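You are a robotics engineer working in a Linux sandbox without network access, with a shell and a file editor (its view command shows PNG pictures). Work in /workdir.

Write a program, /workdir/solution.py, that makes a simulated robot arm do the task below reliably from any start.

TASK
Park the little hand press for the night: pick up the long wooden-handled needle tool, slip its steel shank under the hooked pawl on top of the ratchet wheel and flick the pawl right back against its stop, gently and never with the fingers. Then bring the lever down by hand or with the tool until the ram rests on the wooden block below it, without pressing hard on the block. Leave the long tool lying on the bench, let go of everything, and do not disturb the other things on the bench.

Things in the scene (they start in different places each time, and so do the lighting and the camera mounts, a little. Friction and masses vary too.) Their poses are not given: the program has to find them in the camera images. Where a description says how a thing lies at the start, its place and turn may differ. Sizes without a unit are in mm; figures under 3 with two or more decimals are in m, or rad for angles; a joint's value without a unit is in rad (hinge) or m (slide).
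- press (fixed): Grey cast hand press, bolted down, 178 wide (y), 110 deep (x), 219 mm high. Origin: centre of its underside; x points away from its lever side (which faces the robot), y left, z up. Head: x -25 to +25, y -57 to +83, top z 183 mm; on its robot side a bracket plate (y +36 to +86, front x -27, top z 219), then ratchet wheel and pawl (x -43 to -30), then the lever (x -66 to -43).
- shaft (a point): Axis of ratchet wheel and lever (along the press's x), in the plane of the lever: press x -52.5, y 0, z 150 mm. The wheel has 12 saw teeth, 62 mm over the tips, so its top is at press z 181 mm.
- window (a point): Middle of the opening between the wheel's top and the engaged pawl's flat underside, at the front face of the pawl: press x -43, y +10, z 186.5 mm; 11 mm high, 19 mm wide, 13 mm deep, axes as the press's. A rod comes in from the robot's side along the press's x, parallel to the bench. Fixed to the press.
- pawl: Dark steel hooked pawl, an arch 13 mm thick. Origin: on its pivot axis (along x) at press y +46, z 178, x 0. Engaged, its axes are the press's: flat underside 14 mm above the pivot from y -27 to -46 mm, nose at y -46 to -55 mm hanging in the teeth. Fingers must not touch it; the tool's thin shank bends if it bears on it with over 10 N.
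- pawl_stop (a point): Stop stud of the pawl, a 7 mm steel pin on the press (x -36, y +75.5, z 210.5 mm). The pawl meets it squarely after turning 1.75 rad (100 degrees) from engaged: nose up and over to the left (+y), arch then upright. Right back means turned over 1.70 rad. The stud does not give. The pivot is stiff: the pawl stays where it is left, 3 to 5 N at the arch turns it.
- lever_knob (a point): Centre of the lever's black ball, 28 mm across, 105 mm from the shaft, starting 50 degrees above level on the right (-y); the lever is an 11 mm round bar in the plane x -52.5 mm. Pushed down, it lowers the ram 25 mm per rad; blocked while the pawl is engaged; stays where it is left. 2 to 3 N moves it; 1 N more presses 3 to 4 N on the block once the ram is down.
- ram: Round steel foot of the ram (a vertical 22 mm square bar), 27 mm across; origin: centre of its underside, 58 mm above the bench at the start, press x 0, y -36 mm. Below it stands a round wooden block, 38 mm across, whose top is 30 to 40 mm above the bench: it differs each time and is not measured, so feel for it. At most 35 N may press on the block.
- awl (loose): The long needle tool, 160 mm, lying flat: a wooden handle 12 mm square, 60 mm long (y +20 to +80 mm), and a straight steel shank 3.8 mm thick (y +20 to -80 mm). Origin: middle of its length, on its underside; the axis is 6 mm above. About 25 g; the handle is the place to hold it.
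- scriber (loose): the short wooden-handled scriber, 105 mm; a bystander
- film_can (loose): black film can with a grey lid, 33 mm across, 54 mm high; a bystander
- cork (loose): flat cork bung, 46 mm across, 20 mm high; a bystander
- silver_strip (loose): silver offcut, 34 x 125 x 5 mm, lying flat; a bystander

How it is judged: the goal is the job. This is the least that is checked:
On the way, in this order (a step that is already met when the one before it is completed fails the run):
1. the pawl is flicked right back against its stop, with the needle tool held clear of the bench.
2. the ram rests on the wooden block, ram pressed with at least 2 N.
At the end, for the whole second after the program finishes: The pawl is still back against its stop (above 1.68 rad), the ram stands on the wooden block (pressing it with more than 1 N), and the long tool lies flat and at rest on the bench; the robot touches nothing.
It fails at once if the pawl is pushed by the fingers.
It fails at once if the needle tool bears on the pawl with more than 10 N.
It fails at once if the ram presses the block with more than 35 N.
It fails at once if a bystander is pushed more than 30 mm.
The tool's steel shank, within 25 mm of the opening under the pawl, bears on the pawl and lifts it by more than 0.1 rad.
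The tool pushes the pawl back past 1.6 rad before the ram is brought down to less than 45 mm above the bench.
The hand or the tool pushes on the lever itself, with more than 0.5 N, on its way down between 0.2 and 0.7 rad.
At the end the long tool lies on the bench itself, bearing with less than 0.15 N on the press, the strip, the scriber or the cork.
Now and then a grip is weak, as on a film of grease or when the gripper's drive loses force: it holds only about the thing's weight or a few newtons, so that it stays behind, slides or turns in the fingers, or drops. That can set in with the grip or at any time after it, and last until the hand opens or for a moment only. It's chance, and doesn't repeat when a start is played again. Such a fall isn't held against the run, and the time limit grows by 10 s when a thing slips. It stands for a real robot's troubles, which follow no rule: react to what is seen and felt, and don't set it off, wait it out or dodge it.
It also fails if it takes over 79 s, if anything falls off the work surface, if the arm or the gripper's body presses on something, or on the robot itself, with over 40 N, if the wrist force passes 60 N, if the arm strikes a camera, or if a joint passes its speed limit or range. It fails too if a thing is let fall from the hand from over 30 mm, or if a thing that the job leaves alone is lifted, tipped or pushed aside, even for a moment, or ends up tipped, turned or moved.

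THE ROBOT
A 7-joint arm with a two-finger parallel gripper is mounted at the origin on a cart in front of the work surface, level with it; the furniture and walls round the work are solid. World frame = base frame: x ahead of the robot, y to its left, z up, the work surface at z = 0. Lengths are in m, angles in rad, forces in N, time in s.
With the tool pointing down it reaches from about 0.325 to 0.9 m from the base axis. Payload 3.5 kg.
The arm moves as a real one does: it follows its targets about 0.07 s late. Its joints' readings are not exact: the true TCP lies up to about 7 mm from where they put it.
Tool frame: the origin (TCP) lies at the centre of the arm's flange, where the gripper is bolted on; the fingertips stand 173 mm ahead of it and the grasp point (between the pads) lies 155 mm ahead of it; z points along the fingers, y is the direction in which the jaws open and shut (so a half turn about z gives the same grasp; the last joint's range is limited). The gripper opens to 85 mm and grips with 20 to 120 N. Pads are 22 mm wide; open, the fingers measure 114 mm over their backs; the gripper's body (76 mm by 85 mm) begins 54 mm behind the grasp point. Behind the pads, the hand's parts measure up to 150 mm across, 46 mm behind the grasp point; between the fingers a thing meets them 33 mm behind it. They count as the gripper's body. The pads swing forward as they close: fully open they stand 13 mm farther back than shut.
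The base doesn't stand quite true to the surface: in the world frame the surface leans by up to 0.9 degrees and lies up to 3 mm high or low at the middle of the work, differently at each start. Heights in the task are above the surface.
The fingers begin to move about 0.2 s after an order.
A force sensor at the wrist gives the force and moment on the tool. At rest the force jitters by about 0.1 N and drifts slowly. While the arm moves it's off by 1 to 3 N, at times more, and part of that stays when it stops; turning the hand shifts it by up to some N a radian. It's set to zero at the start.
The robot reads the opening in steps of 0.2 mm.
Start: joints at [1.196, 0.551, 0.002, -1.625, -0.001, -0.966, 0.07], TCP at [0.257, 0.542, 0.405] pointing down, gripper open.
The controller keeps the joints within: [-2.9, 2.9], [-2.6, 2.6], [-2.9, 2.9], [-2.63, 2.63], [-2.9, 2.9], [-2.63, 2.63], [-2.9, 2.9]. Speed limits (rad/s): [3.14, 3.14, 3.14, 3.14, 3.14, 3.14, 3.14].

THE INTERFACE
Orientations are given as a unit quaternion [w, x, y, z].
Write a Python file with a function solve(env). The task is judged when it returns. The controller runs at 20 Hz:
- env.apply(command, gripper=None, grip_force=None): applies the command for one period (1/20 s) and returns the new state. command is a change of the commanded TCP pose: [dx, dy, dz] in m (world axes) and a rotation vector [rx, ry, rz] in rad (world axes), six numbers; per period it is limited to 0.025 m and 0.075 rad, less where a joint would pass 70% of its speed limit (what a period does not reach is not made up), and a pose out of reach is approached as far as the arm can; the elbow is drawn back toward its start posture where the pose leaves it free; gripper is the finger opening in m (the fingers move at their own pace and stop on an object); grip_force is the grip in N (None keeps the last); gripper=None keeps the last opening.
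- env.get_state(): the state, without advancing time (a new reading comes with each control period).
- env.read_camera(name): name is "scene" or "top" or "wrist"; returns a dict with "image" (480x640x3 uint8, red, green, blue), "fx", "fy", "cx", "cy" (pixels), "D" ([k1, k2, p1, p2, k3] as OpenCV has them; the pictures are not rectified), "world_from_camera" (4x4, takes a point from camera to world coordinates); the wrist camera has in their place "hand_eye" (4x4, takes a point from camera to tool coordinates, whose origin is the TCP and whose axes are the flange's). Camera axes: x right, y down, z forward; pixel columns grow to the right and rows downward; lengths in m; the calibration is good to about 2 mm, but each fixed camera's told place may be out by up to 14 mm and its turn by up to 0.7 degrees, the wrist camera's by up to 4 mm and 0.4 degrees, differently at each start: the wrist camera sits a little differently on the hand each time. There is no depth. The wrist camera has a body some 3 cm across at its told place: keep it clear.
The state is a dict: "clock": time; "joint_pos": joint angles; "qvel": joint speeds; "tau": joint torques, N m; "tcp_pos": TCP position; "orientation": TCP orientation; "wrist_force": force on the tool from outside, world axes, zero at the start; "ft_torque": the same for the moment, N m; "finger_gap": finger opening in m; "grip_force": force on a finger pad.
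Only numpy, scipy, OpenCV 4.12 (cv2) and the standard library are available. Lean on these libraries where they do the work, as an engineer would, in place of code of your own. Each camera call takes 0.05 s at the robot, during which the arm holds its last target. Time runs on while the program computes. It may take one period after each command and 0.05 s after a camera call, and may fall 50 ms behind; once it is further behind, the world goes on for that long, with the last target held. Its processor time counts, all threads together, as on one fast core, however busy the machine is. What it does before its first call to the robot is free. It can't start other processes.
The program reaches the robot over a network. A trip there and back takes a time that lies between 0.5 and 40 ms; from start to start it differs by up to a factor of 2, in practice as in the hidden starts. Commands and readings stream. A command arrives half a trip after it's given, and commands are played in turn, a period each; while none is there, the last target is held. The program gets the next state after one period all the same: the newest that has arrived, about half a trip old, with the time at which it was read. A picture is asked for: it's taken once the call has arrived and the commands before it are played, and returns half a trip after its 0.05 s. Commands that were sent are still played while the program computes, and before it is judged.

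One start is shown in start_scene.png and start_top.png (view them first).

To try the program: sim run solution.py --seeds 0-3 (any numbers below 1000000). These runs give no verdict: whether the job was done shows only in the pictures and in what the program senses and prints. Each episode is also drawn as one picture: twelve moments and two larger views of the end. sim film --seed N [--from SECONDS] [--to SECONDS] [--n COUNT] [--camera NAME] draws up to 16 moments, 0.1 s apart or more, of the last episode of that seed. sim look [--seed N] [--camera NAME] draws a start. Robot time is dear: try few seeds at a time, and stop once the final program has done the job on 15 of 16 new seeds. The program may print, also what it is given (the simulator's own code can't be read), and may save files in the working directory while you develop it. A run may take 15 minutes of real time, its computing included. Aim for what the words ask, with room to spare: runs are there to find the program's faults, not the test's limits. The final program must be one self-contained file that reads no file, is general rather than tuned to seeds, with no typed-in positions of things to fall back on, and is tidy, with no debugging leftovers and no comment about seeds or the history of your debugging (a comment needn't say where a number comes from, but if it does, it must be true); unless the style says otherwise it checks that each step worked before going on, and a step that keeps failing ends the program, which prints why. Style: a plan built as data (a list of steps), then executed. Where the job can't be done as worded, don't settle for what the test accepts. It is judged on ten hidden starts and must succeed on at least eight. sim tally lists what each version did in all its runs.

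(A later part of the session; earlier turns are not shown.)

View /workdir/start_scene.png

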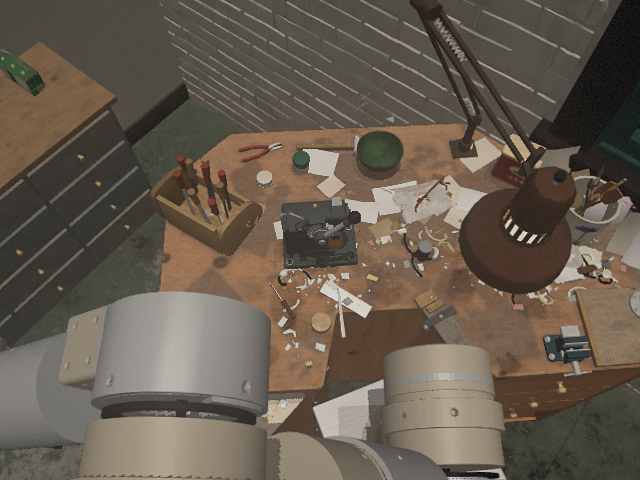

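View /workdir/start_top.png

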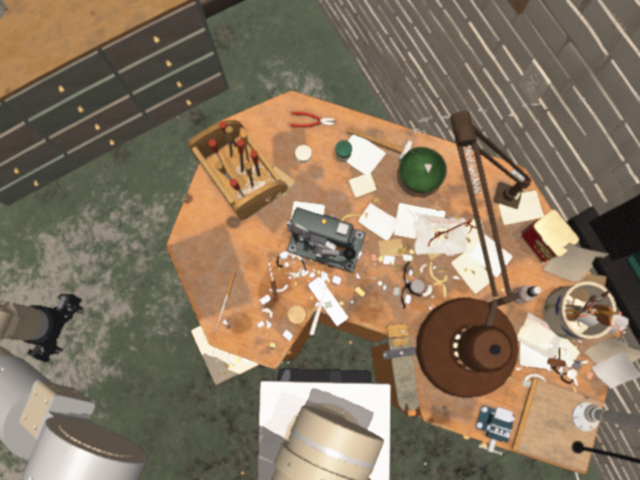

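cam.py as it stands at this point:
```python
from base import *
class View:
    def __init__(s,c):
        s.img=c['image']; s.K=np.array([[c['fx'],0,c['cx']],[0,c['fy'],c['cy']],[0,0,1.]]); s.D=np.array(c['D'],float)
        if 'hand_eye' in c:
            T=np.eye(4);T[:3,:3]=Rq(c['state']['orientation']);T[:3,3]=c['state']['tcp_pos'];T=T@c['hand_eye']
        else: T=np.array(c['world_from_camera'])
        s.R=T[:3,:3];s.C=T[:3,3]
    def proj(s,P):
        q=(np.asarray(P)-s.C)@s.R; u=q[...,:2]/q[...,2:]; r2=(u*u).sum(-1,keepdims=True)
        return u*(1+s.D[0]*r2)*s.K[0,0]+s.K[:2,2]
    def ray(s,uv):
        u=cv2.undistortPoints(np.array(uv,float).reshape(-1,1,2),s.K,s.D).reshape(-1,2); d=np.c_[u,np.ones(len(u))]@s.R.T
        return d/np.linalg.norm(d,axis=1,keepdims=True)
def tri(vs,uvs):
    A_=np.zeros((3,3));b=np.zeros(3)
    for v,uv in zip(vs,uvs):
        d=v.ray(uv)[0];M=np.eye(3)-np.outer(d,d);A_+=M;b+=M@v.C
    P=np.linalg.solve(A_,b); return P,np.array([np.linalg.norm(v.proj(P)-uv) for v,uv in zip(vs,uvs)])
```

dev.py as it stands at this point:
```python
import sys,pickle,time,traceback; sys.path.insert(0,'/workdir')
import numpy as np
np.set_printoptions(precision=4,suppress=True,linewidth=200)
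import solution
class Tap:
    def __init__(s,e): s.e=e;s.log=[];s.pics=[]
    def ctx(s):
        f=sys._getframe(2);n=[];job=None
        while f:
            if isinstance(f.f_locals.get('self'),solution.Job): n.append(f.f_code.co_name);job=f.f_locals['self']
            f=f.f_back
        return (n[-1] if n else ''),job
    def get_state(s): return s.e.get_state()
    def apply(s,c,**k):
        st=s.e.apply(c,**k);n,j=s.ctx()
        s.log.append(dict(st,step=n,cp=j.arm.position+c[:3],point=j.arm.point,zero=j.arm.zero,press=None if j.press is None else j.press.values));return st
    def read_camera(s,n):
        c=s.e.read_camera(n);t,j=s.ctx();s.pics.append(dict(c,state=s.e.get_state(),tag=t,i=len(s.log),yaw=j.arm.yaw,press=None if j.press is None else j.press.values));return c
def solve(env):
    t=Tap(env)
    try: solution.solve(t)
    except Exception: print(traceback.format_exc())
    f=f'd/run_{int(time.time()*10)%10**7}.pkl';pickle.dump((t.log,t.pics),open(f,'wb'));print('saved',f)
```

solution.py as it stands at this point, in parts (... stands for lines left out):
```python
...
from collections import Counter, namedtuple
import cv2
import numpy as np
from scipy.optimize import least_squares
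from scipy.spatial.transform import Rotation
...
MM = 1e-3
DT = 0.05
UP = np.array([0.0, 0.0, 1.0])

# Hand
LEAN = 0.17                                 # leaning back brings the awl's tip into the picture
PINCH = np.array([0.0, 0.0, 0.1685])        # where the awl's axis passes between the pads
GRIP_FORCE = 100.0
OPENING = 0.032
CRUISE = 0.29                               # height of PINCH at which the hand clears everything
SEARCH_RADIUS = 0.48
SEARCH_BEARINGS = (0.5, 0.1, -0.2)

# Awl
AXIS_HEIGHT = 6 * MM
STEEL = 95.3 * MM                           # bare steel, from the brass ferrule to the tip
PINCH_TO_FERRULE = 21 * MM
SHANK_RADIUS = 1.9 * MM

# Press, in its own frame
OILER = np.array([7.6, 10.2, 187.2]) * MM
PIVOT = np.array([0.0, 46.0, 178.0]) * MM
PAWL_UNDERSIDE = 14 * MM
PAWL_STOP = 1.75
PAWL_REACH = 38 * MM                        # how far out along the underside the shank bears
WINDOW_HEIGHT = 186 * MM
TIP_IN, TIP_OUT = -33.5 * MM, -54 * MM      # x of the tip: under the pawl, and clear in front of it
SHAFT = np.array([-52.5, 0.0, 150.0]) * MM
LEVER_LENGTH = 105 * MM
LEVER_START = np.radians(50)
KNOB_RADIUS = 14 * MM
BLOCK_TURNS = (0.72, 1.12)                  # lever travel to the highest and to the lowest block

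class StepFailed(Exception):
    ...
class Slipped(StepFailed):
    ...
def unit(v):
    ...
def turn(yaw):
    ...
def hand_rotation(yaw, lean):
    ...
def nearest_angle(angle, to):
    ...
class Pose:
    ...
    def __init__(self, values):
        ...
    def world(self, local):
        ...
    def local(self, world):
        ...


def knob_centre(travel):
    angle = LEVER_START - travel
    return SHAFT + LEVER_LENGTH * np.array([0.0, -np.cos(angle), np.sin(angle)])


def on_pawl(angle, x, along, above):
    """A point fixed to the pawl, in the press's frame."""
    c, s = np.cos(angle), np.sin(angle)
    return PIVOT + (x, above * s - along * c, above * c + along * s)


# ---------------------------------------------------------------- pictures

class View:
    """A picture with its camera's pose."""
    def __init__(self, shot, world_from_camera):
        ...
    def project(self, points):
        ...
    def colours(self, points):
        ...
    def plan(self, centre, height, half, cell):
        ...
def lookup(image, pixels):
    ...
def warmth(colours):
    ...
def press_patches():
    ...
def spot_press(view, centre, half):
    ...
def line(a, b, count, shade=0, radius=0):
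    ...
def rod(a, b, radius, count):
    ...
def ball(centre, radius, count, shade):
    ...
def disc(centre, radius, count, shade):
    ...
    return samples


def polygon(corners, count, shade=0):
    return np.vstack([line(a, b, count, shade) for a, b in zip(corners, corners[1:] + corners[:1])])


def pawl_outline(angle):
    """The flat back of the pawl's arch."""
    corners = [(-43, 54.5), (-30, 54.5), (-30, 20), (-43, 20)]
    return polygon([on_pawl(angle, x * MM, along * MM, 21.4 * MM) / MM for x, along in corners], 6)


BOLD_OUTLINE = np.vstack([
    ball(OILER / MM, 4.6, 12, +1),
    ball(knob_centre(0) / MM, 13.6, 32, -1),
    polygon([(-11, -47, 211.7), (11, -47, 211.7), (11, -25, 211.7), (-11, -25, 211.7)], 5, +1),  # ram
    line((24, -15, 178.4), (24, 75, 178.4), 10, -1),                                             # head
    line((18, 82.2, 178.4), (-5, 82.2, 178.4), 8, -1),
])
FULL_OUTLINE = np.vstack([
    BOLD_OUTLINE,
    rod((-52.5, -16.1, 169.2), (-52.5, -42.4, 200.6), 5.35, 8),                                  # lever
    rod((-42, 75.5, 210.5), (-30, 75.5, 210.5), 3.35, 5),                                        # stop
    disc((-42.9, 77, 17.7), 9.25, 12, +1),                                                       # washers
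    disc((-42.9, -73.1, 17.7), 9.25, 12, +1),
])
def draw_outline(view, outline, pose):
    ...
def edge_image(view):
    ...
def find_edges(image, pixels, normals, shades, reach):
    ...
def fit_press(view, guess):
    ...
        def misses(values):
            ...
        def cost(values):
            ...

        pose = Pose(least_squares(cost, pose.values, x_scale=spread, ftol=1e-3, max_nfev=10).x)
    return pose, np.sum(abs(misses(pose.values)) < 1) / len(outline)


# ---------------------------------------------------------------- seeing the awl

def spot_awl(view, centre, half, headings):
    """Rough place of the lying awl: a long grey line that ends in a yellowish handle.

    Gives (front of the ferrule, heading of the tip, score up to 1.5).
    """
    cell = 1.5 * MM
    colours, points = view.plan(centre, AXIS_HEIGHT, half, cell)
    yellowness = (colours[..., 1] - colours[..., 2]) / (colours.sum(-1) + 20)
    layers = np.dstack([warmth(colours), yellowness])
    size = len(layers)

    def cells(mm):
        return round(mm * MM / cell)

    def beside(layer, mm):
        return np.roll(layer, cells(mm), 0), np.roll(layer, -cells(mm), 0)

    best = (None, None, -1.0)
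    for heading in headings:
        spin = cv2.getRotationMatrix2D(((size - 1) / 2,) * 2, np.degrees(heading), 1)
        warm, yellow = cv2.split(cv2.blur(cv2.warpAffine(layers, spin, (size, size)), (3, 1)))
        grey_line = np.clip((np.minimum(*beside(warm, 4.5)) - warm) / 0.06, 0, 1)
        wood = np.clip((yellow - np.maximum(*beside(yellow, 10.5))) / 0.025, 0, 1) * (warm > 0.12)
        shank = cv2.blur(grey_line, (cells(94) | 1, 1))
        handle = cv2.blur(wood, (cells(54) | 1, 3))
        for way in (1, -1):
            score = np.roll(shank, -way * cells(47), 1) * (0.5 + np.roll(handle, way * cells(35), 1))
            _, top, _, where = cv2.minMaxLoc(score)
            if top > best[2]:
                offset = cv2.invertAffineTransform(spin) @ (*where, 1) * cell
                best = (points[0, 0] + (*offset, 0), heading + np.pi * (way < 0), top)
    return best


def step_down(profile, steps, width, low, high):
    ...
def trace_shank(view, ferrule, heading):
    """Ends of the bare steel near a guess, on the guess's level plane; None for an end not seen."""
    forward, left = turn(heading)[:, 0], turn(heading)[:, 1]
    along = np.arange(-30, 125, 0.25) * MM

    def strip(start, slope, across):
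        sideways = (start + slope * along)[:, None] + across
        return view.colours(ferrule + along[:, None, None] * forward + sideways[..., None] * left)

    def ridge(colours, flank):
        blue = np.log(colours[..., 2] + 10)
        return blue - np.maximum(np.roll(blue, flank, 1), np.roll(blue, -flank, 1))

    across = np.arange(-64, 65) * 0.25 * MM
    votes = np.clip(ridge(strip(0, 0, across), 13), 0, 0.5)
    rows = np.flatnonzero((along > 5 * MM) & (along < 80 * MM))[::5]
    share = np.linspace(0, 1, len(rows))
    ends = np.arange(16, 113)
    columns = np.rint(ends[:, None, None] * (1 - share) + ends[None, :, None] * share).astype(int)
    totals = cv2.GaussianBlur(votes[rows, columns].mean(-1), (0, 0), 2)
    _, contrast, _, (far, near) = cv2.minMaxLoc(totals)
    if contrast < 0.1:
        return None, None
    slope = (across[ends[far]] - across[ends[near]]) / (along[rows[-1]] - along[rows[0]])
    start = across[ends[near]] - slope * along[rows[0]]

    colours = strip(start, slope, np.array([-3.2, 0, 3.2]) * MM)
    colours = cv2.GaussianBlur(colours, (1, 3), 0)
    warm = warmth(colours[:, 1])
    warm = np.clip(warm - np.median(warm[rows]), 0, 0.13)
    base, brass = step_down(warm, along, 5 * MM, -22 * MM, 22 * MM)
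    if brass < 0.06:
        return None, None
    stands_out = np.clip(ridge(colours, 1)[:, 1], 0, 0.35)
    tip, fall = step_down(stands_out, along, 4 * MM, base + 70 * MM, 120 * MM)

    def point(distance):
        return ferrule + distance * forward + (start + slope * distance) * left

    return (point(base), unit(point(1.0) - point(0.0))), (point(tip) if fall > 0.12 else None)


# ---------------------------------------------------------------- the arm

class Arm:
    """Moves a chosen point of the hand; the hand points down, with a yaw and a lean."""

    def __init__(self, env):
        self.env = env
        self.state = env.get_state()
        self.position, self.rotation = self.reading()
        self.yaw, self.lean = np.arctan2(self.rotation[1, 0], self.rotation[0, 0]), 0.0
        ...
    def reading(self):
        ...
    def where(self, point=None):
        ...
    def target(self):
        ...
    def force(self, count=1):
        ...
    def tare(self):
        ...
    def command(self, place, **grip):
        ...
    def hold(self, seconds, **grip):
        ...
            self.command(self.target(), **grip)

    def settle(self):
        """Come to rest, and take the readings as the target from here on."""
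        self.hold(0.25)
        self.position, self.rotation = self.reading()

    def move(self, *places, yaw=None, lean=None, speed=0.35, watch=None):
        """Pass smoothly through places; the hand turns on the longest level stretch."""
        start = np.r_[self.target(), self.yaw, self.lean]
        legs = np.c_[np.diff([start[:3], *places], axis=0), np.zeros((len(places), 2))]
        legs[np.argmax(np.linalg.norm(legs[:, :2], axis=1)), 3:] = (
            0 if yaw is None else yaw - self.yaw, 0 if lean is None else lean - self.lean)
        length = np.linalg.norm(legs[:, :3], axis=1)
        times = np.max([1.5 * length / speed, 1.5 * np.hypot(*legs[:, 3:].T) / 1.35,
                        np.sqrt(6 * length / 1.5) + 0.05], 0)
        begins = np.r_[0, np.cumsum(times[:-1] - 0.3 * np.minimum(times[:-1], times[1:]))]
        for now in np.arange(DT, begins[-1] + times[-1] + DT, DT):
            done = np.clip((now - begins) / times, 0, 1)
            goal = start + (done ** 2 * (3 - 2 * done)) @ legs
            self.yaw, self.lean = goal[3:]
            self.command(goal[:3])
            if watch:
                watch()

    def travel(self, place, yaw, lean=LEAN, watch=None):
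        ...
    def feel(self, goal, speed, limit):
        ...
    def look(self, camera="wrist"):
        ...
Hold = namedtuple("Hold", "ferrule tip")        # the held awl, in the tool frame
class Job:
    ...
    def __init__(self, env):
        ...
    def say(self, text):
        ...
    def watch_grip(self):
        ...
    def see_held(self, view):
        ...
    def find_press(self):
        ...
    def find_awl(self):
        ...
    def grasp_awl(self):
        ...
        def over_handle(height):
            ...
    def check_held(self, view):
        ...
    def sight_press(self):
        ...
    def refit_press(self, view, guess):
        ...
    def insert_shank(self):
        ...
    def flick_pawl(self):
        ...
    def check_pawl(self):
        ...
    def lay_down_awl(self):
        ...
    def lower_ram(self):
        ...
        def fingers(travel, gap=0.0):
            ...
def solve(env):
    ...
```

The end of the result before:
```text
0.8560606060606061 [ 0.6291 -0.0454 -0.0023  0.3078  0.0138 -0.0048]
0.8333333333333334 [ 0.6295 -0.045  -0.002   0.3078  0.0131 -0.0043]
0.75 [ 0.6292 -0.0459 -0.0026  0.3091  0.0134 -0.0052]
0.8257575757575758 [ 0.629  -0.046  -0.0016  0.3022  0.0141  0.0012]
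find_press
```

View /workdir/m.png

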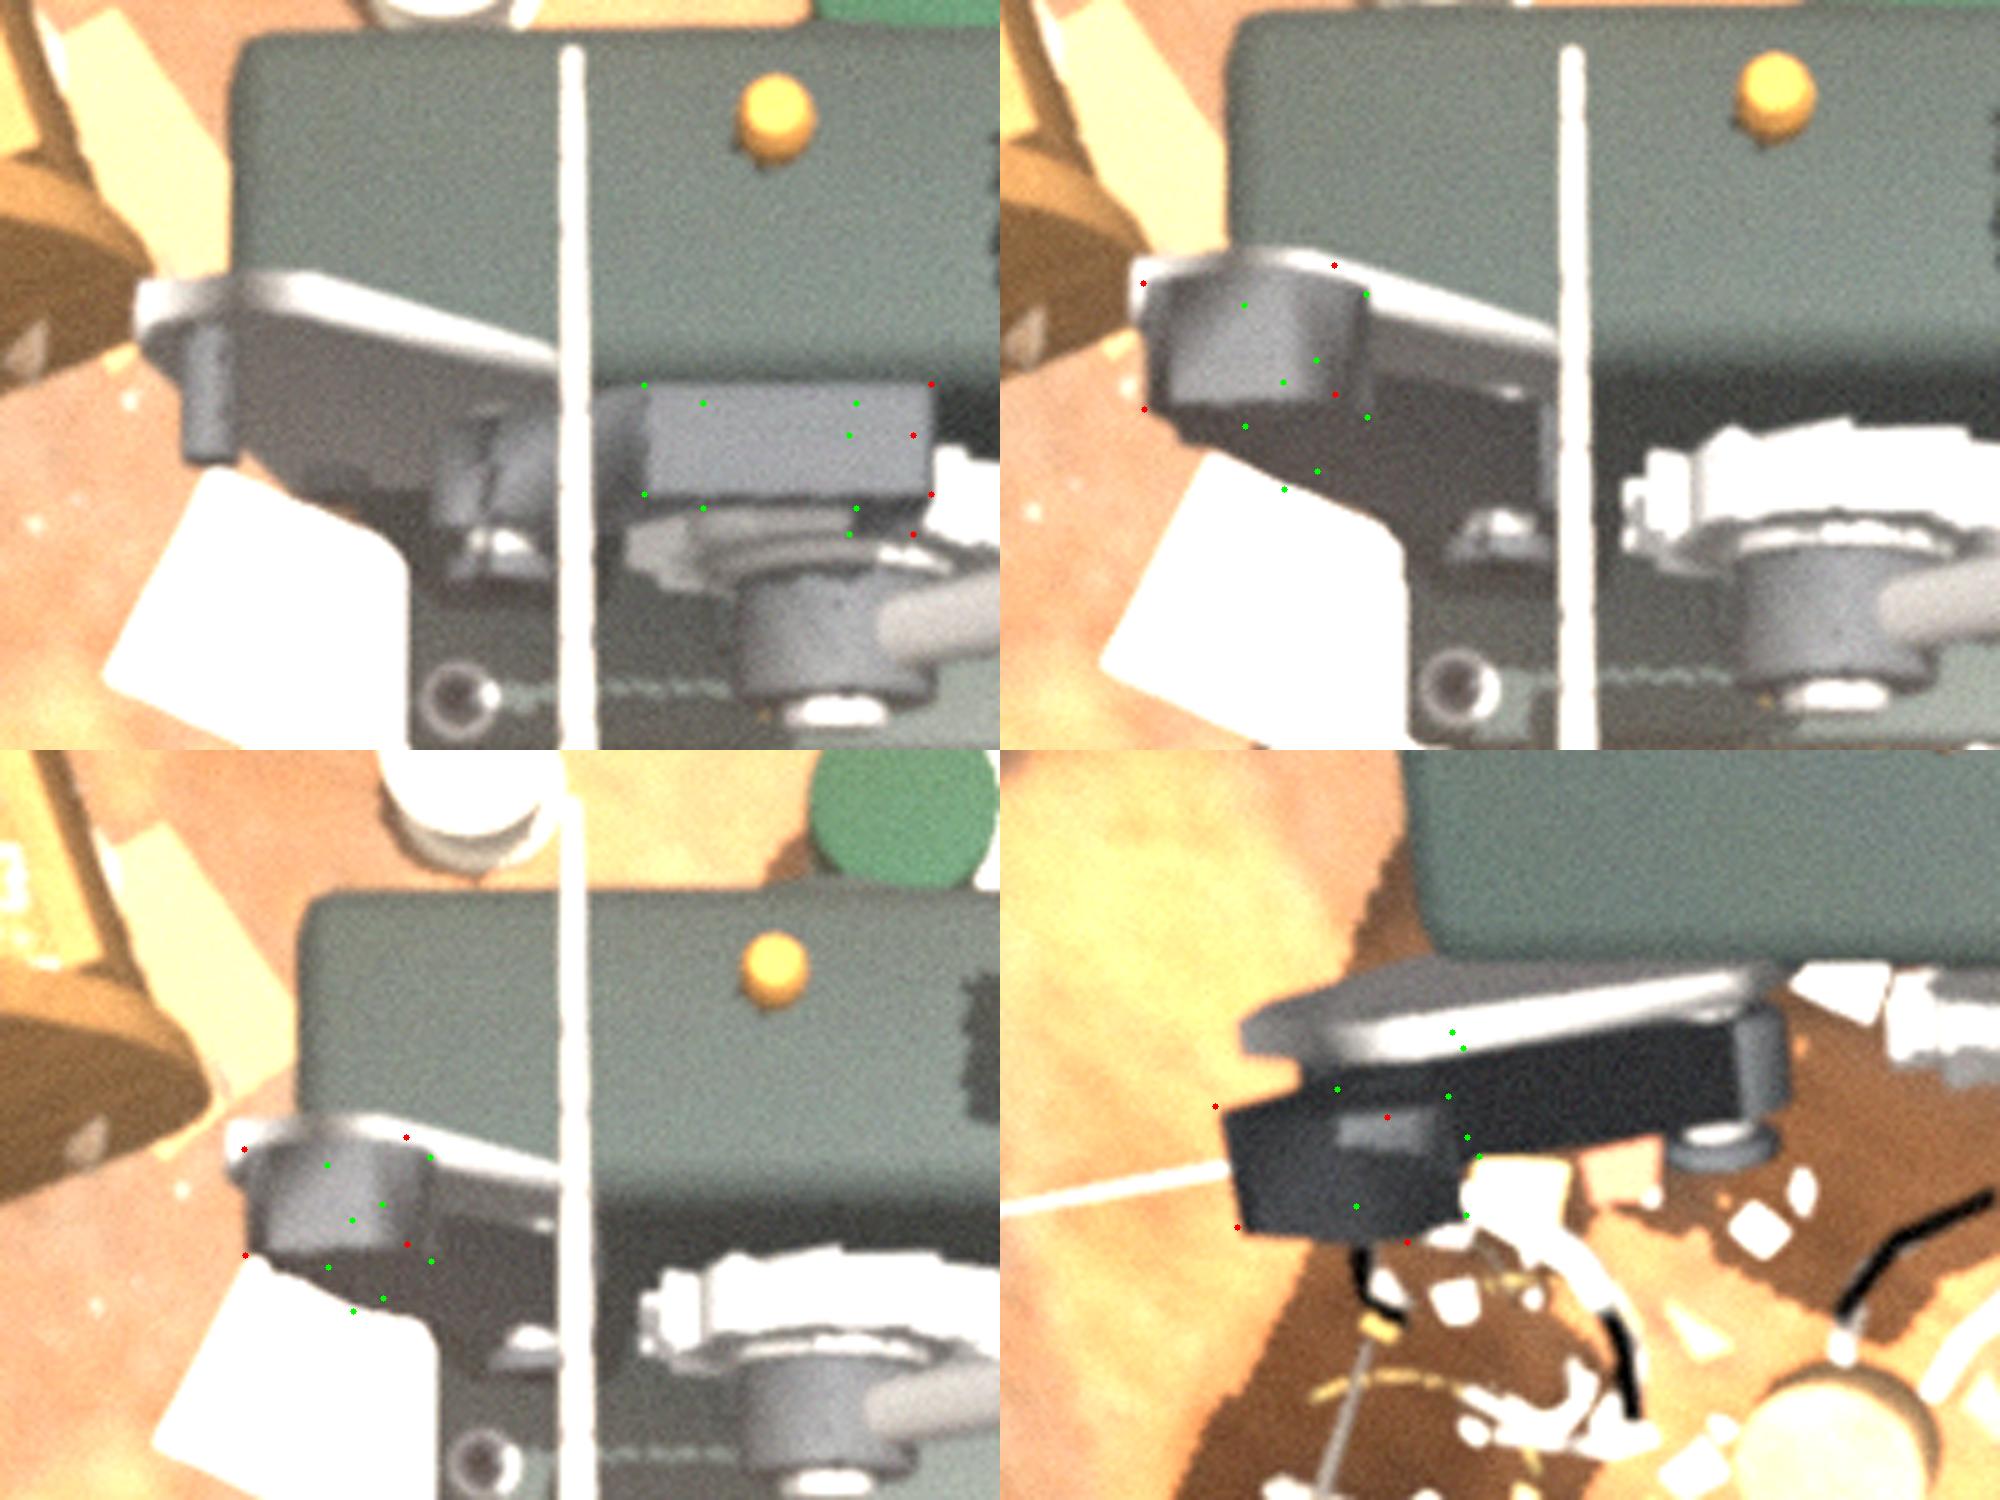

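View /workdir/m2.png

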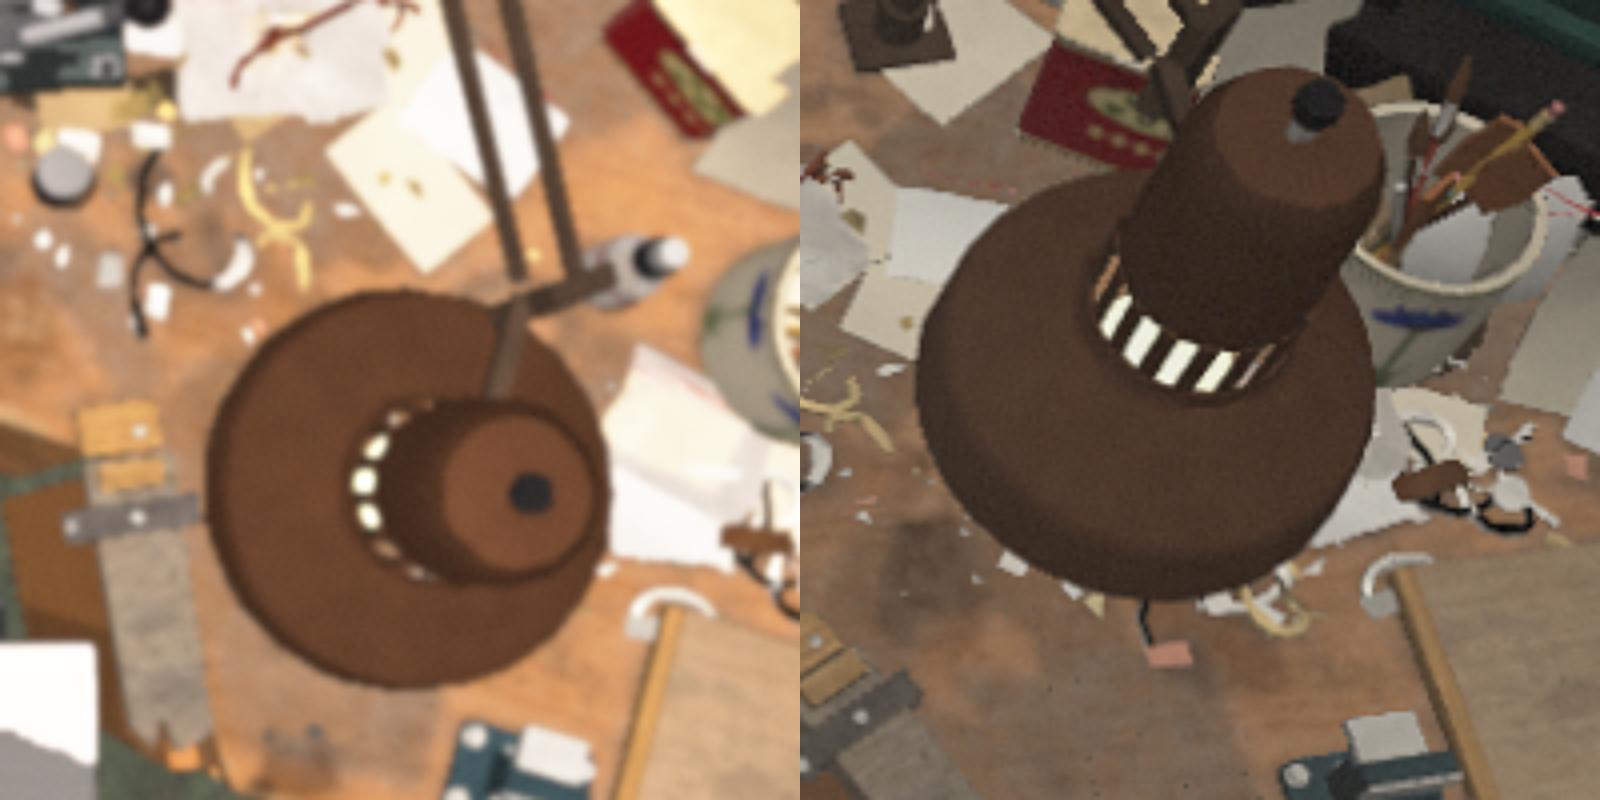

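```bash
cd /workdir; python3 -c "
from cam import *
l,p=pickle.load(open('d/p1.pkl','rb'));V=[View(c) for c in p]
t=lambda x,y:(370+x/4,230+y/4);s=lambda x,y:(420+(x-800)/4,130+y/4)
print(tri(V[:2],[t(408,490),s(1145,385)]),tri(V[:2],[t(531,494),s(1318,102)]),tri(V[:2],[t(512,300),s(1170,70)]))
for u in ((450,0),(480,140),(515,275)): 
  d=V[0].ray(t(*u))[0]; print([ (V[0].C+d*(z-V[0].C[2])/d[2]) for z in (.45,.6)])
"
```

```text
(array([ 0.2335, -0.2848,  0.3025]), array([3.4744, 3.8493])) (array([ 0.2265, -0.273 ,  0.5372]), array([4.2575, 4.8579])) (array([ 0.3119, -0.3038,  0.4351]), array([5.3088, 5.7595]))
[array([ 0.4518, -0.2735,  0.45  ]), array([ 0.4166, -0.2297,  0.6   ])]
[array([ 0.3881, -0.2827,  0.45  ]), array([ 0.3624, -0.2376,  0.6   ])]
[array([ 0.3278, -0.2945,  0.45  ]), array([ 0.3112, -0.2476,  0.6   ])]
```

```bash
cd /workdir; python3 - <<'E'
s=open('solution.py').read()
a=s.index('def pawl_outline'); b=s.index('BOLD_OUTLINE = np')
s=s[:a]+s[b:]
s=s.replace('''def on_pawl(angle, x, along, above):
    """A point fixed to the pawl, in the press's frame."""
    c, s = np.cos(angle), np.sin(angle)
    return PIVOT + (x, above * s - along * c, above * c + along * s)
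''','''def under_pawl(angle, x=TIP_IN):
    """Where the shank's axis is when it bears on the pawl at this angle, in the press's frame."""
    c, s = np.cos(angle), np.sin(angle)
    above = PAWL_UNDERSIDE - SHANK_RADIUS
    return PIVOT + (x, above * s - PAWL_REACH * c, above * c + PAWL_REACH * s)
''')
s=s.replace('''WINDOW_HEIGHT = 186 * MM
''','''WINDOW_ANGLE = -0.1                         # puts the shank halfway up the opening under the pawl
PAWL_FACE = -43 * MM
''')
s=s.replace('''    """Ends of the bare steel near a guess, on the guess's level plane; None for an end not seen."""''',
'''    """The bare steel near a guess, on the guess's level plane: a Shank, or None if there is none."""''')
s=s.replace('''    if contrast < 0.1:
        return None, None''','''    if contrast < 0.1:
        return None''').replace('''    if brass < 0.06:
        return None, None''','''    if brass < 0.06:
        return None''')
s=s.replace('''    return (point(base), unit(point(1.0) - point(0.0))), (point(tip) if fall > 0.12 else None)''',
'''    return Shank(point(base), heading + np.arctan(slope), point(tip) if fall > 0.12 else None)''')
s=s.replace('''def spot_awl(view, centre, half, headings):''','''Shank = namedtuple("Shank", "ferrule heading tip")      # tip is None where it does not stand out


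def spot_awl(view, centre, half):''').replace("for heading in headings:","for heading in np.radians(np.arange(0, 180, 2)):")
a=s.index('    def move(self, *places')
s=s[:a]+'''    def move(self, *places, yaw=None, lean=None, speed=0.35):
        """Pass smoothly through places; the hand turns on the longest level stretch."""
        start = np.r_[self.target(), self.yaw, self.lean]
        legs = np.c_[np.diff([start[:3], *places], axis=0), np.zeros((len(places), 2))]
        legs[np.argmax(np.linalg.norm(legs[:, :2], axis=1)), 3:] = (
            0 if yaw is None else yaw - self.yaw, 0 if lean is None else lean - self.lean)
        length = np.linalg.norm(legs[:, :3], axis=1)
        times = np.max([1.5 * length / speed, 1.5 * np.hypot(*legs[:, 3:].T) / TURN_SPEED,
                        np.sqrt(6 * length / ACCELERATION) + DT], 0)
        begins = np.r_[0, np.cumsum(times[:-1] - 0.3 * np.minimum(times[:-1], times[1:]))]
        for now in np.arange(DT, begins[-1] + times[-1] + DT, DT):
            done = np.clip((now - begins) / times, 0, 1)
            goal = start + (done ** 2 * (3 - 2 * done)) @ legs
            self.yaw, self.lean = goal[3:]
            self.command(goal[:3])

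    def travel(self, place, yaw, lean=LEAN):
        """Go up to cruising height, across and down."""
        over = [(*p[:2], max(p[2], CRUISE)) for p in (self.target(), place)]
        self.move(*over, place, yaw=yaw, lean=lean)

    def feel(self, goal, speed, limit):
        """Go straight for goal until the force against the move passes limit; True if it did."""
        start = self.target()
        way, length = unit(goal - start), np.linalg.norm(goal - start)
        for gone in np.arange(speed * DT, length + speed * DT, speed * DT):
            self.command(start + way * min(gone, length))
            if -self.force() @ way > limit:
                return True
        return False

    def push_to_stop(self, arc, watch=None):
        """Push a stiff pivot along an Arc until it meets its stop. Gives (angle, force) there.

        The stop shows as a rise of the force over the pivot's drag, which is learnt on the way.
        """
        angle, pushes = arc.start, [0.0]
        while angle < arc.latest:
            way = unit(arc.place(angle + 1e-3) - arc.place(angle))
            push, load = -self.force() @ way, np.linalg.norm(self.force())
            if watch:
                watch(angle, -self.force(4) @ way)
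            if angle > 0.3:
                pushes.append(push)
            rise = push - max(np.median(pushes[-40:]), arc.least_drag)
            if angle > arc.earliest and (rise > arc.rise or load > arc.most_force):
                return angle, push
            if load > arc.most_force:
                raise StepFailed(f"{load:.0f} N at {angle:.2f} rad, well before the stop")
            to_go = max(0, min(angle - 0.08, arc.earliest - angle)) * arc.radius
            speed = min(arc.fast, arc.slow + 4 * to_go)
            if rise > 0.8 and angle > arc.earliest:
                speed = arc.slow / 4
            elif load > arc.most_force - 2:
                speed = arc.slow
            angle += speed * DT / arc.radius
            self.command(arc.place(angle))
        raise StepFailed(f"no stop felt up to {angle:.2f} rad")

    def look(self, camera="wrist"):
        shot = self.env.read_camera(camera)
        if camera != "wrist":
            return View(shot, np.asarray(shot["world_from_camera"]))
        self.state = self.env.get_state()
        world_from_tool = np.eye(4)
        world_from_tool[:3, 3], world_from_tool[:3, :3] = self.reading()
        return View(shot, world_from_tool @ shot["hand_eye"])


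# ---------------------------------------------------------------- the job

Hold = namedtuple("Hold", "ferrule tip")        # the held awl, in the tool frame


class Job:
    """What is known so far, and the steps of the plan."""

    def __init__(self, env):
        self.arm = Arm(env)
        self.press = None           # Pose
        self.sighted = False        # whether self.press comes from the wrist camera
        self.awl = None             # (front of the ferrule, heading), while it is known to lie there
        self.home = None            # the hand's place and yaw at the first grasp
        self.shut = False           # whether the fingers were shut on the awl and not opened since
        self.held = None            # Hold, as seen when the fingers shut
        self.pinch = PINCH          # PINCH as the wrist camera sees it
        self.pawl_at_most = 0.0     # the farthest the pawl can have been turned
        self.pawl_back = False

    def say(self, text):
        print(f"{self.arm.state['clock']:5.1f} s  {text}")

    # Checks

    def fingers_empty(self):
        return self.arm.state["finger_gap"] < 4 * MM

    def check_grip(self):
        if self.fingers_empty():
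            raise Slipped("the fingers are empty")
        if self.arm.state["grip_force"] < 0.4 * GRIP_FORCE:
            raise Slipped(f"the grip has fallen to {self.arm.state['grip_force']:.0f} N")

    def see_held(self, view):
        """The held awl. It was picked up level, so its known length gives its distance."""
        arm = self.arm
        shank = trace_shank(view, arm.where(PINCH) + turn(arm.yaw)[:, 0] * PINCH_TO_FERRULE, arm.yaw)
        if shank is None:
            raise Slipped("the awl is not to be seen in the fingers")
        if shank.tip is None:
            return None
        scale = STEEL / np.linalg.norm(shank.tip - shank.ferrule)
        if abs(scale - 1) > 0.05:
            return None
        position, rotation = arm.reading()
        return Hold(*((view.eye + (end - view.eye) * scale - position) @ rotation
                      for end in (shank.ferrule, shank.tip)))

    def check_held(self, view):
        """The awl must sit as it did. Only for views with the dark press behind the tip."""
        now = self.see_held(view)
        if now is None:
            raise Slipped("the awl's tip is not where it should be")
        shift = np.linalg.norm(np.subtract(now, self.held or now), axis=1).max()
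        if shift > 2.5 * MM:
            raise Slipped(f"the awl has moved {shift / MM:.0f} mm in the fingers")
        self.held = now
        return f"the awl has moved {shift / MM:.1f} mm in the fingers"

    def refit_press(self, view, guess):
        pose, share = fit_press(view, guess)
        if share < 0.5:
            self.sighted = False
            raise StepFailed(f"only {share:.0%} of the press's outline fits the picture")
        self.press, self.sighted = pose, True
        return f"{share:.0%} of the outline fits"

    # Steps

    def find_press(self):
        for camera in ("top", "scene"):
            self.press, score = spot_press(self.arm.look(camera), (0.6, 0.0), 0.36)
            if score > 0.75:
                return f"match {score:.2f}"
        raise StepFailed("no press in the pictures")

    def find_awl(self):
        arm = self.arm
        arm.point = PINCH
        arm.hold(DT, gripper=OPENING)
        here = np.arctan2(*arm.target()[1::-1])
        best = (None, None, 0.0)
        for bearing in sorted(SEARCH_BEARINGS, key=lambda b: abs(b - here)):
            arm.travel(turn(bearing) @ (SEARCH_RADIUS, 0, CRUISE), bearing)
            arm.settle()
            best = max(best, spot_awl(arm.look(), arm.where(), 0.28), key=lambda found: found[2])
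            if best[2] > 0.95:
                break
        if best[2] < 0.55:
            raise StepFailed("no awl to be seen on the bench")
        self.awl = best[:2]
        return f"match {best[2]:.2f}"

    def grasp_awl(self):
        arm = self.arm
        (ferrule, heading), self.awl = self.awl, None

        def over_handle(height):
            return np.r_[(ferrule - turn(heading)[:, 0] * PINCH_TO_FERRULE)[:2], height]

        heading = nearest_angle(heading, np.arctan2(ferrule[1], ferrule[0]) + 0.1)
        if np.linalg.norm(over_handle(HOVER) - arm.target()) > 0.05:
            arm.travel(over_handle(HOVER), heading)
        else:
            heading = nearest_angle(heading, arm.yaw)
            arm.move(over_handle(HOVER), yaw=heading)
        for height in (0.024, 0.019):
            arm.settle()
            shank = trace_shank(arm.look(), ferrule, heading)
            if shank is None:
                raise StepFailed("the awl is not where it was seen")
            ferrule, heading = shank.ferrule, shank.heading
            arm.tare()
            arm.move(over_handle(height), yaw=heading)

        if not arm.feel(over_handle(-0.012), 0.010, 2.0):
            raise StepFailed("the fingertips did not meet the bench")
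        arm.move(arm.target() + 2 * MM * UP)
        self.home = self.home or (arm.target(), heading)
        self.shut = True
        arm.hold(0.55, gripper=0.0, grip_force=GRIP_FORCE)
        self.check_grip()
        self.held = self.see_held(arm.look())

        arm.move(arm.target() + 20 * MM * UP)
        arm.hold(0.1)
        lifted = self.see_held(arm.look())
        self.check_grip()
        if lifted and self.held and np.linalg.norm(lifted.tip - self.held.tip) > 2.5 * MM:
            raise Slipped("the awl did not come up with the hand")
        return f"grip {arm.state['grip_force']:.0f} N"

    def sight_press(self):
        arm = self.arm
        arm.point = PINCH
        if self.sighted:
            arm.travel(self.press.world(SIGHTING), self.press.yaw)
        else:
            arm.travel(self.press.world(SIGHTING) + 0.04 * UP, self.press.yaw)
            arm.settle()
            view = arm.look()
            self.refit_press(view, spot_press(view, self.press.values, 0.07)[0])
            arm.move(self.press.world(SIGHTING), yaw=self.press.yaw)
        arm.settle()
        view = arm.look()
        self.check_grip()
        report = f"{self.refit_press(view, self.press)}, {self.check_held(view)}"
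        self.pinch = self.held.ferrule - unit(self.held.tip - self.held.ferrule) * PINCH_TO_FERRULE
        return report

    def insert_shank(self):
        arm, press = self.arm, self.press
        arm.point = self.held.tip

        def window(x):
            return press.world(under_pawl(WINDOW_ANGLE, x))

        arm.move(window(TIP_OUT - 3 * MM) + 0.055 * UP, window(TIP_OUT), yaw=press.yaw, speed=0.15)
        arm.settle()
        self.check_grip()
        arm.tare()
        arm.move(window(PAWL_FACE - 5 * MM))
        if arm.feel(window(PAWL_FACE + 3 * MM), 0.006, 1.5) or arm.feel(window(TIP_IN), 0.012, 1.5):
            arm.move(window(TIP_OUT))
            raise Slipped("the tip met something on its way under the pawl")
        arm.hold(0.2)
        arm.tare()
        return "nothing touched"

    def flick_pawl(self):
        arm, press = self.arm, self.press
        loose_until = self.pawl_at_most + 0.2

        def watch(angle, push):
            self.pawl_at_most = max(self.pawl_at_most, angle)
            self.check_grip()
            if angle > loose_until and push < 1.6:
                raise Slipped(f"the awl gives way under the pawl, at {angle:.2f} rad")

        arc = Arc(place=lambda angle: press.world(under_pawl(angle)), radius=PAWL_REACH,
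                  start=WINDOW_ANGLE, earliest=PAWL_STOP - 0.05, latest=PAWL_STOP + 0.3,
                  fast=0.017, slow=0.006, rise=2.0, most_force=7.5,
                  least_drag=4.5 if self.pawl_at_most > 1.5 else 2.5)
        try:
            angle, push = arm.push_to_stop(arc, watch)
            arm.hold(0.1)
            arm.move(arc.place(angle - 0.25))
        finally:
            arm.move(arm.target() + press.rotation[:, 0] * (TIP_OUT - TIP_IN), speed=0.1)
        return f"stop felt at {angle:.2f} rad with {push:.1f} N"

    def confirm_flick(self):
        """What was felt was the stop only if the tip was where the arm put it."""
        arm = self.arm
        arm.point = PINCH
        arm.move(arm.target() + 0.04 * UP, self.press.world(SIGHTING))
        arm.hold(0.15)
        report = self.check_held(arm.look())
        self.pawl_back = True
        return report

    def lay_down_awl(self):
        """Put the awl back where it first lay, and see that it lies there."""
        arm = self.arm
        arm.point = PINCH
        place, yaw = self.home
        if np.linalg.norm((place - arm.target())[:2]) > 0.01 and not self.fingers_empty():
            arm.travel(place + 0.03 * UP, yaw)
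        if self.fingers_empty():
            self.shut = False
            raise Slipped("the awl has left the fingers")
        arm.settle()
        arm.tare()
        if arm.target()[2] > place[2] + 5 * MM:
            arm.feel(place + 5 * MM * UP, 0.04, 8.0)
        arm.feel(place - 2 * MM * UP, 0.010, 3.0)
        arm.hold(0.45, gripper=OPENING)
        self.shut = False
        arm.move(np.r_[place[:2], HOVER])
        arm.settle()
        ferrule, heading, score = spot_awl(arm.look(), place, 0.15)
        astray = np.linalg.norm((ferrule - place - turn(yaw)[:, 0] * PINCH_TO_FERRULE)[:2])
        if score < 0.45 or astray > 0.04:
            raise Slipped("the awl does not lie where it was put")
        self.awl = ferrule, heading
        return f"{astray / MM:.0f} mm from where it lay, match {score:.2f}"

    def lower_ram(self):
        arm, press = self.arm, self.press
        arm.point = self.pinch

        def on_knob(travel):
            """The shut fingertips bear on the knob with their right edge, square to the lever."""
            angle = LEVER_START - travel
            behind = KNOB_RADIUS * np.array([0, np.sin(angle), np.cos(angle)])
            return press.world(knob_centre(travel) + behind + FINGER_EDGE_TO_PINCH)

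        arc = Arc(place=on_knob, radius=LEVER_LENGTH, start=-0.08,
                  earliest=BLOCK_TURNS[0] - 0.06, latest=BLOCK_TURNS[1] + 0.12,
                  fast=0.035, slow=0.005, rise=3.0, most_force=10.0, least_drag=1.5)
        arm.hold(DT, gripper=0.0)
        arm.travel(on_knob(arc.start) + 4 * MM * UP, press.yaw, lean=0.0)
        arm.settle()
        arm.tare()
        arm.move(on_knob(arc.start))
        try:
            travel, push = arm.push_to_stop(arc)
        finally:
            arm.feel(arm.target() + 2 * MM * UP, 0.008, np.inf)
            arm.move(arm.target() + 0.035 * UP)
        return f"block felt after {travel:.2f} rad with {push:.1f} N on the knob"

    def recover(self):
        """After a slip: whatever is still in the fingers goes back on the bench for a new grasp."""
        if self.shut:
            try:
                self.say(f"laid the awl down: {self.lay_down_awl()}")
            except Slipped as trouble:
                self.say(trouble)


# ---------------------------------------------------------------- the plan

# A step is left out when `needless` says so. After a failure the plan goes on from the step
# named in `retry`, after a slip from the search for the awl.
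Step = namedtuple("Step", "name action retry needless", defaults=[lambda job: False])

PLAN = [
    Step("find the press", Job.find_press, "find the press"),
    Step("find the awl", Job.find_awl, "find the awl", lambda job: job.awl is not None),
    Step("grasp the awl", Job.grasp_awl, "find the awl"),
    Step("sight the press", Job.sight_press, "sight the press", lambda job: job.pawl_back),
    Step("insert the shank", Job.insert_shank, "sight the press", lambda job: job.pawl_back),
    Step("flick the pawl", Job.flick_pawl, "sight the press", lambda job: job.pawl_back),
    Step("confirm the flick", Job.confirm_flick, "sight the press", lambda job: job.pawl_back),
    Step("lay down the awl", Job.lay_down_awl, "find the awl"),
    Step("lower the ram", Job.lower_ram, "lower the ram"),
]
TRIES = 4


def solve(env):
    job = Job(env)
    names = [step.name for step in PLAN]
    failures = Counter()
    index = 0
    while index < len(PLAN):
        step = PLAN[index]
        index += 1
        if step.needless(job):
            continue
        try:
            report = step.action(job)
            job.say(f"{step.name}: {report}")
        except StepFailed as trouble:
            job.say(f"{step.name} failed: {trouble}")
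            failures[step.name] += 1
            giving_up = failures[step.name] == TRIES
            slipped = isinstance(trouble, Slipped)
            if slipped or giving_up:
                job.recover()
            if giving_up:
                job.say(f"giving up: '{step.name}' failed {TRIES} times")
                return
            index = names.index("find the awl" if slipped else step.retry)
    job.say("the press is parked")
'''
s=s.replace('''class Arm:
''','''# A push round a pivot. place(angle) is the path, at radius from the pivot; the stop lies between
# the angles earliest and latest, and counts as met when the force is rise over the drag.
Arc = namedtuple("Arc", "place radius start earliest latest fast slow rise most_force least_drag")


class Arm:
''')
s=s.replace('''SEARCH_RADIUS =''','''HOVER = 0.08                                # height of PINCH for a close look at the awl
TURN_SPEED, ACCELERATION = 1.35, 1.5
FINGER_EDGE_TO_PINCH = np.array([0.0, 4.0, 5.0]) * MM       # fingers shut; press's axes
SEARCH_RADIUS =''')
s=s.replace('''PIVOT = np''','''SIGHTING = np.array([-146.0, 22.0, 262.0]) * MM     # from here the tip is seen against the head
PIVOT = np''')
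open('solution.py','w').write(s)
E
sim run dev.py --seeds 0; sim run dev.py --seeds 16;
```

```text
seed 0: stopped at 51.14 s: the arm or the gripper's body pressed on something with over 40 N (arm wrist2 on bench_lamp_c14) (51.14 s, 0.74 s of it while the program computed)
  peaks (forces smoothed over 0.04 s; joint_speed as a share of its limit): {'wrist_N': 18.23, 'joint_speed': 0.7}
  printed:
      0.0 s  find the press: match 0.95
      2.4 s  find the awl: match 1.49
      8.6 s  grasp the awl failed: the grip has fallen to 2 N
     10.8 s  laid the awl down: 2 mm from where it lay, match 1.40
     14.6 s  grasp the awl failed: the fingers are empty
     14.6 s  the awl has left the fingers
     17.4 s  find the awl: match 1.49
     23.6 s  grasp the awl: grip 98 N
     26.8 s  sight the press: 90% of the outline fits, the awl has moved 0.7 mm in the fingers
     30.3 s  insert the shank: nothing touched
     37.2 s  flick the pawl: stop felt at 1.83 rad with 5.1 N
     38.2 s  confirm the flick: the awl has moved 1.1 mm in the fingers
     43.3 s  lay down the awl: 2 mm from where it lay, match 1.43
seed 0 drawn, picture: /workdir/pics/film_7_0.png
1 run
seed 16: ran (48.68 s, 0.37 s of it while the program computed)
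  peaks (forces smoothed over 0.04 s; joint_speed as a share of its limit): {'wrist_N': 7.65, 'joint_speed': 0.41}
  printed:
      0.0 s  find the press: match 0.95
      2.4 s  find the awl: match 1.32
     10.4 s  grasp the awl: grip 98 N
     15.3 s  sight the press: 88% of the outline fits, the awl has moved 1.1 mm in the fingers
     18.8 s  insert the shank: nothing touched
     25.6 s  flick the pawl: stop felt at 1.83 rad with 5.2 N
     26.6 s  confirm the flick: the awl has moved 0.4 mm in the fingers
     33.5 s  lay down the awl: 4 mm from where it lay, match 1.05
     47.4 s  lower the ram: block felt after 0.79 rad with 6.8 N on the knob
     47.4 s  the press is parked
    saved d/run_2250381.pkl
seed 16 drawn, picture: /workdir/pics/film_8_16.png
1 run
```

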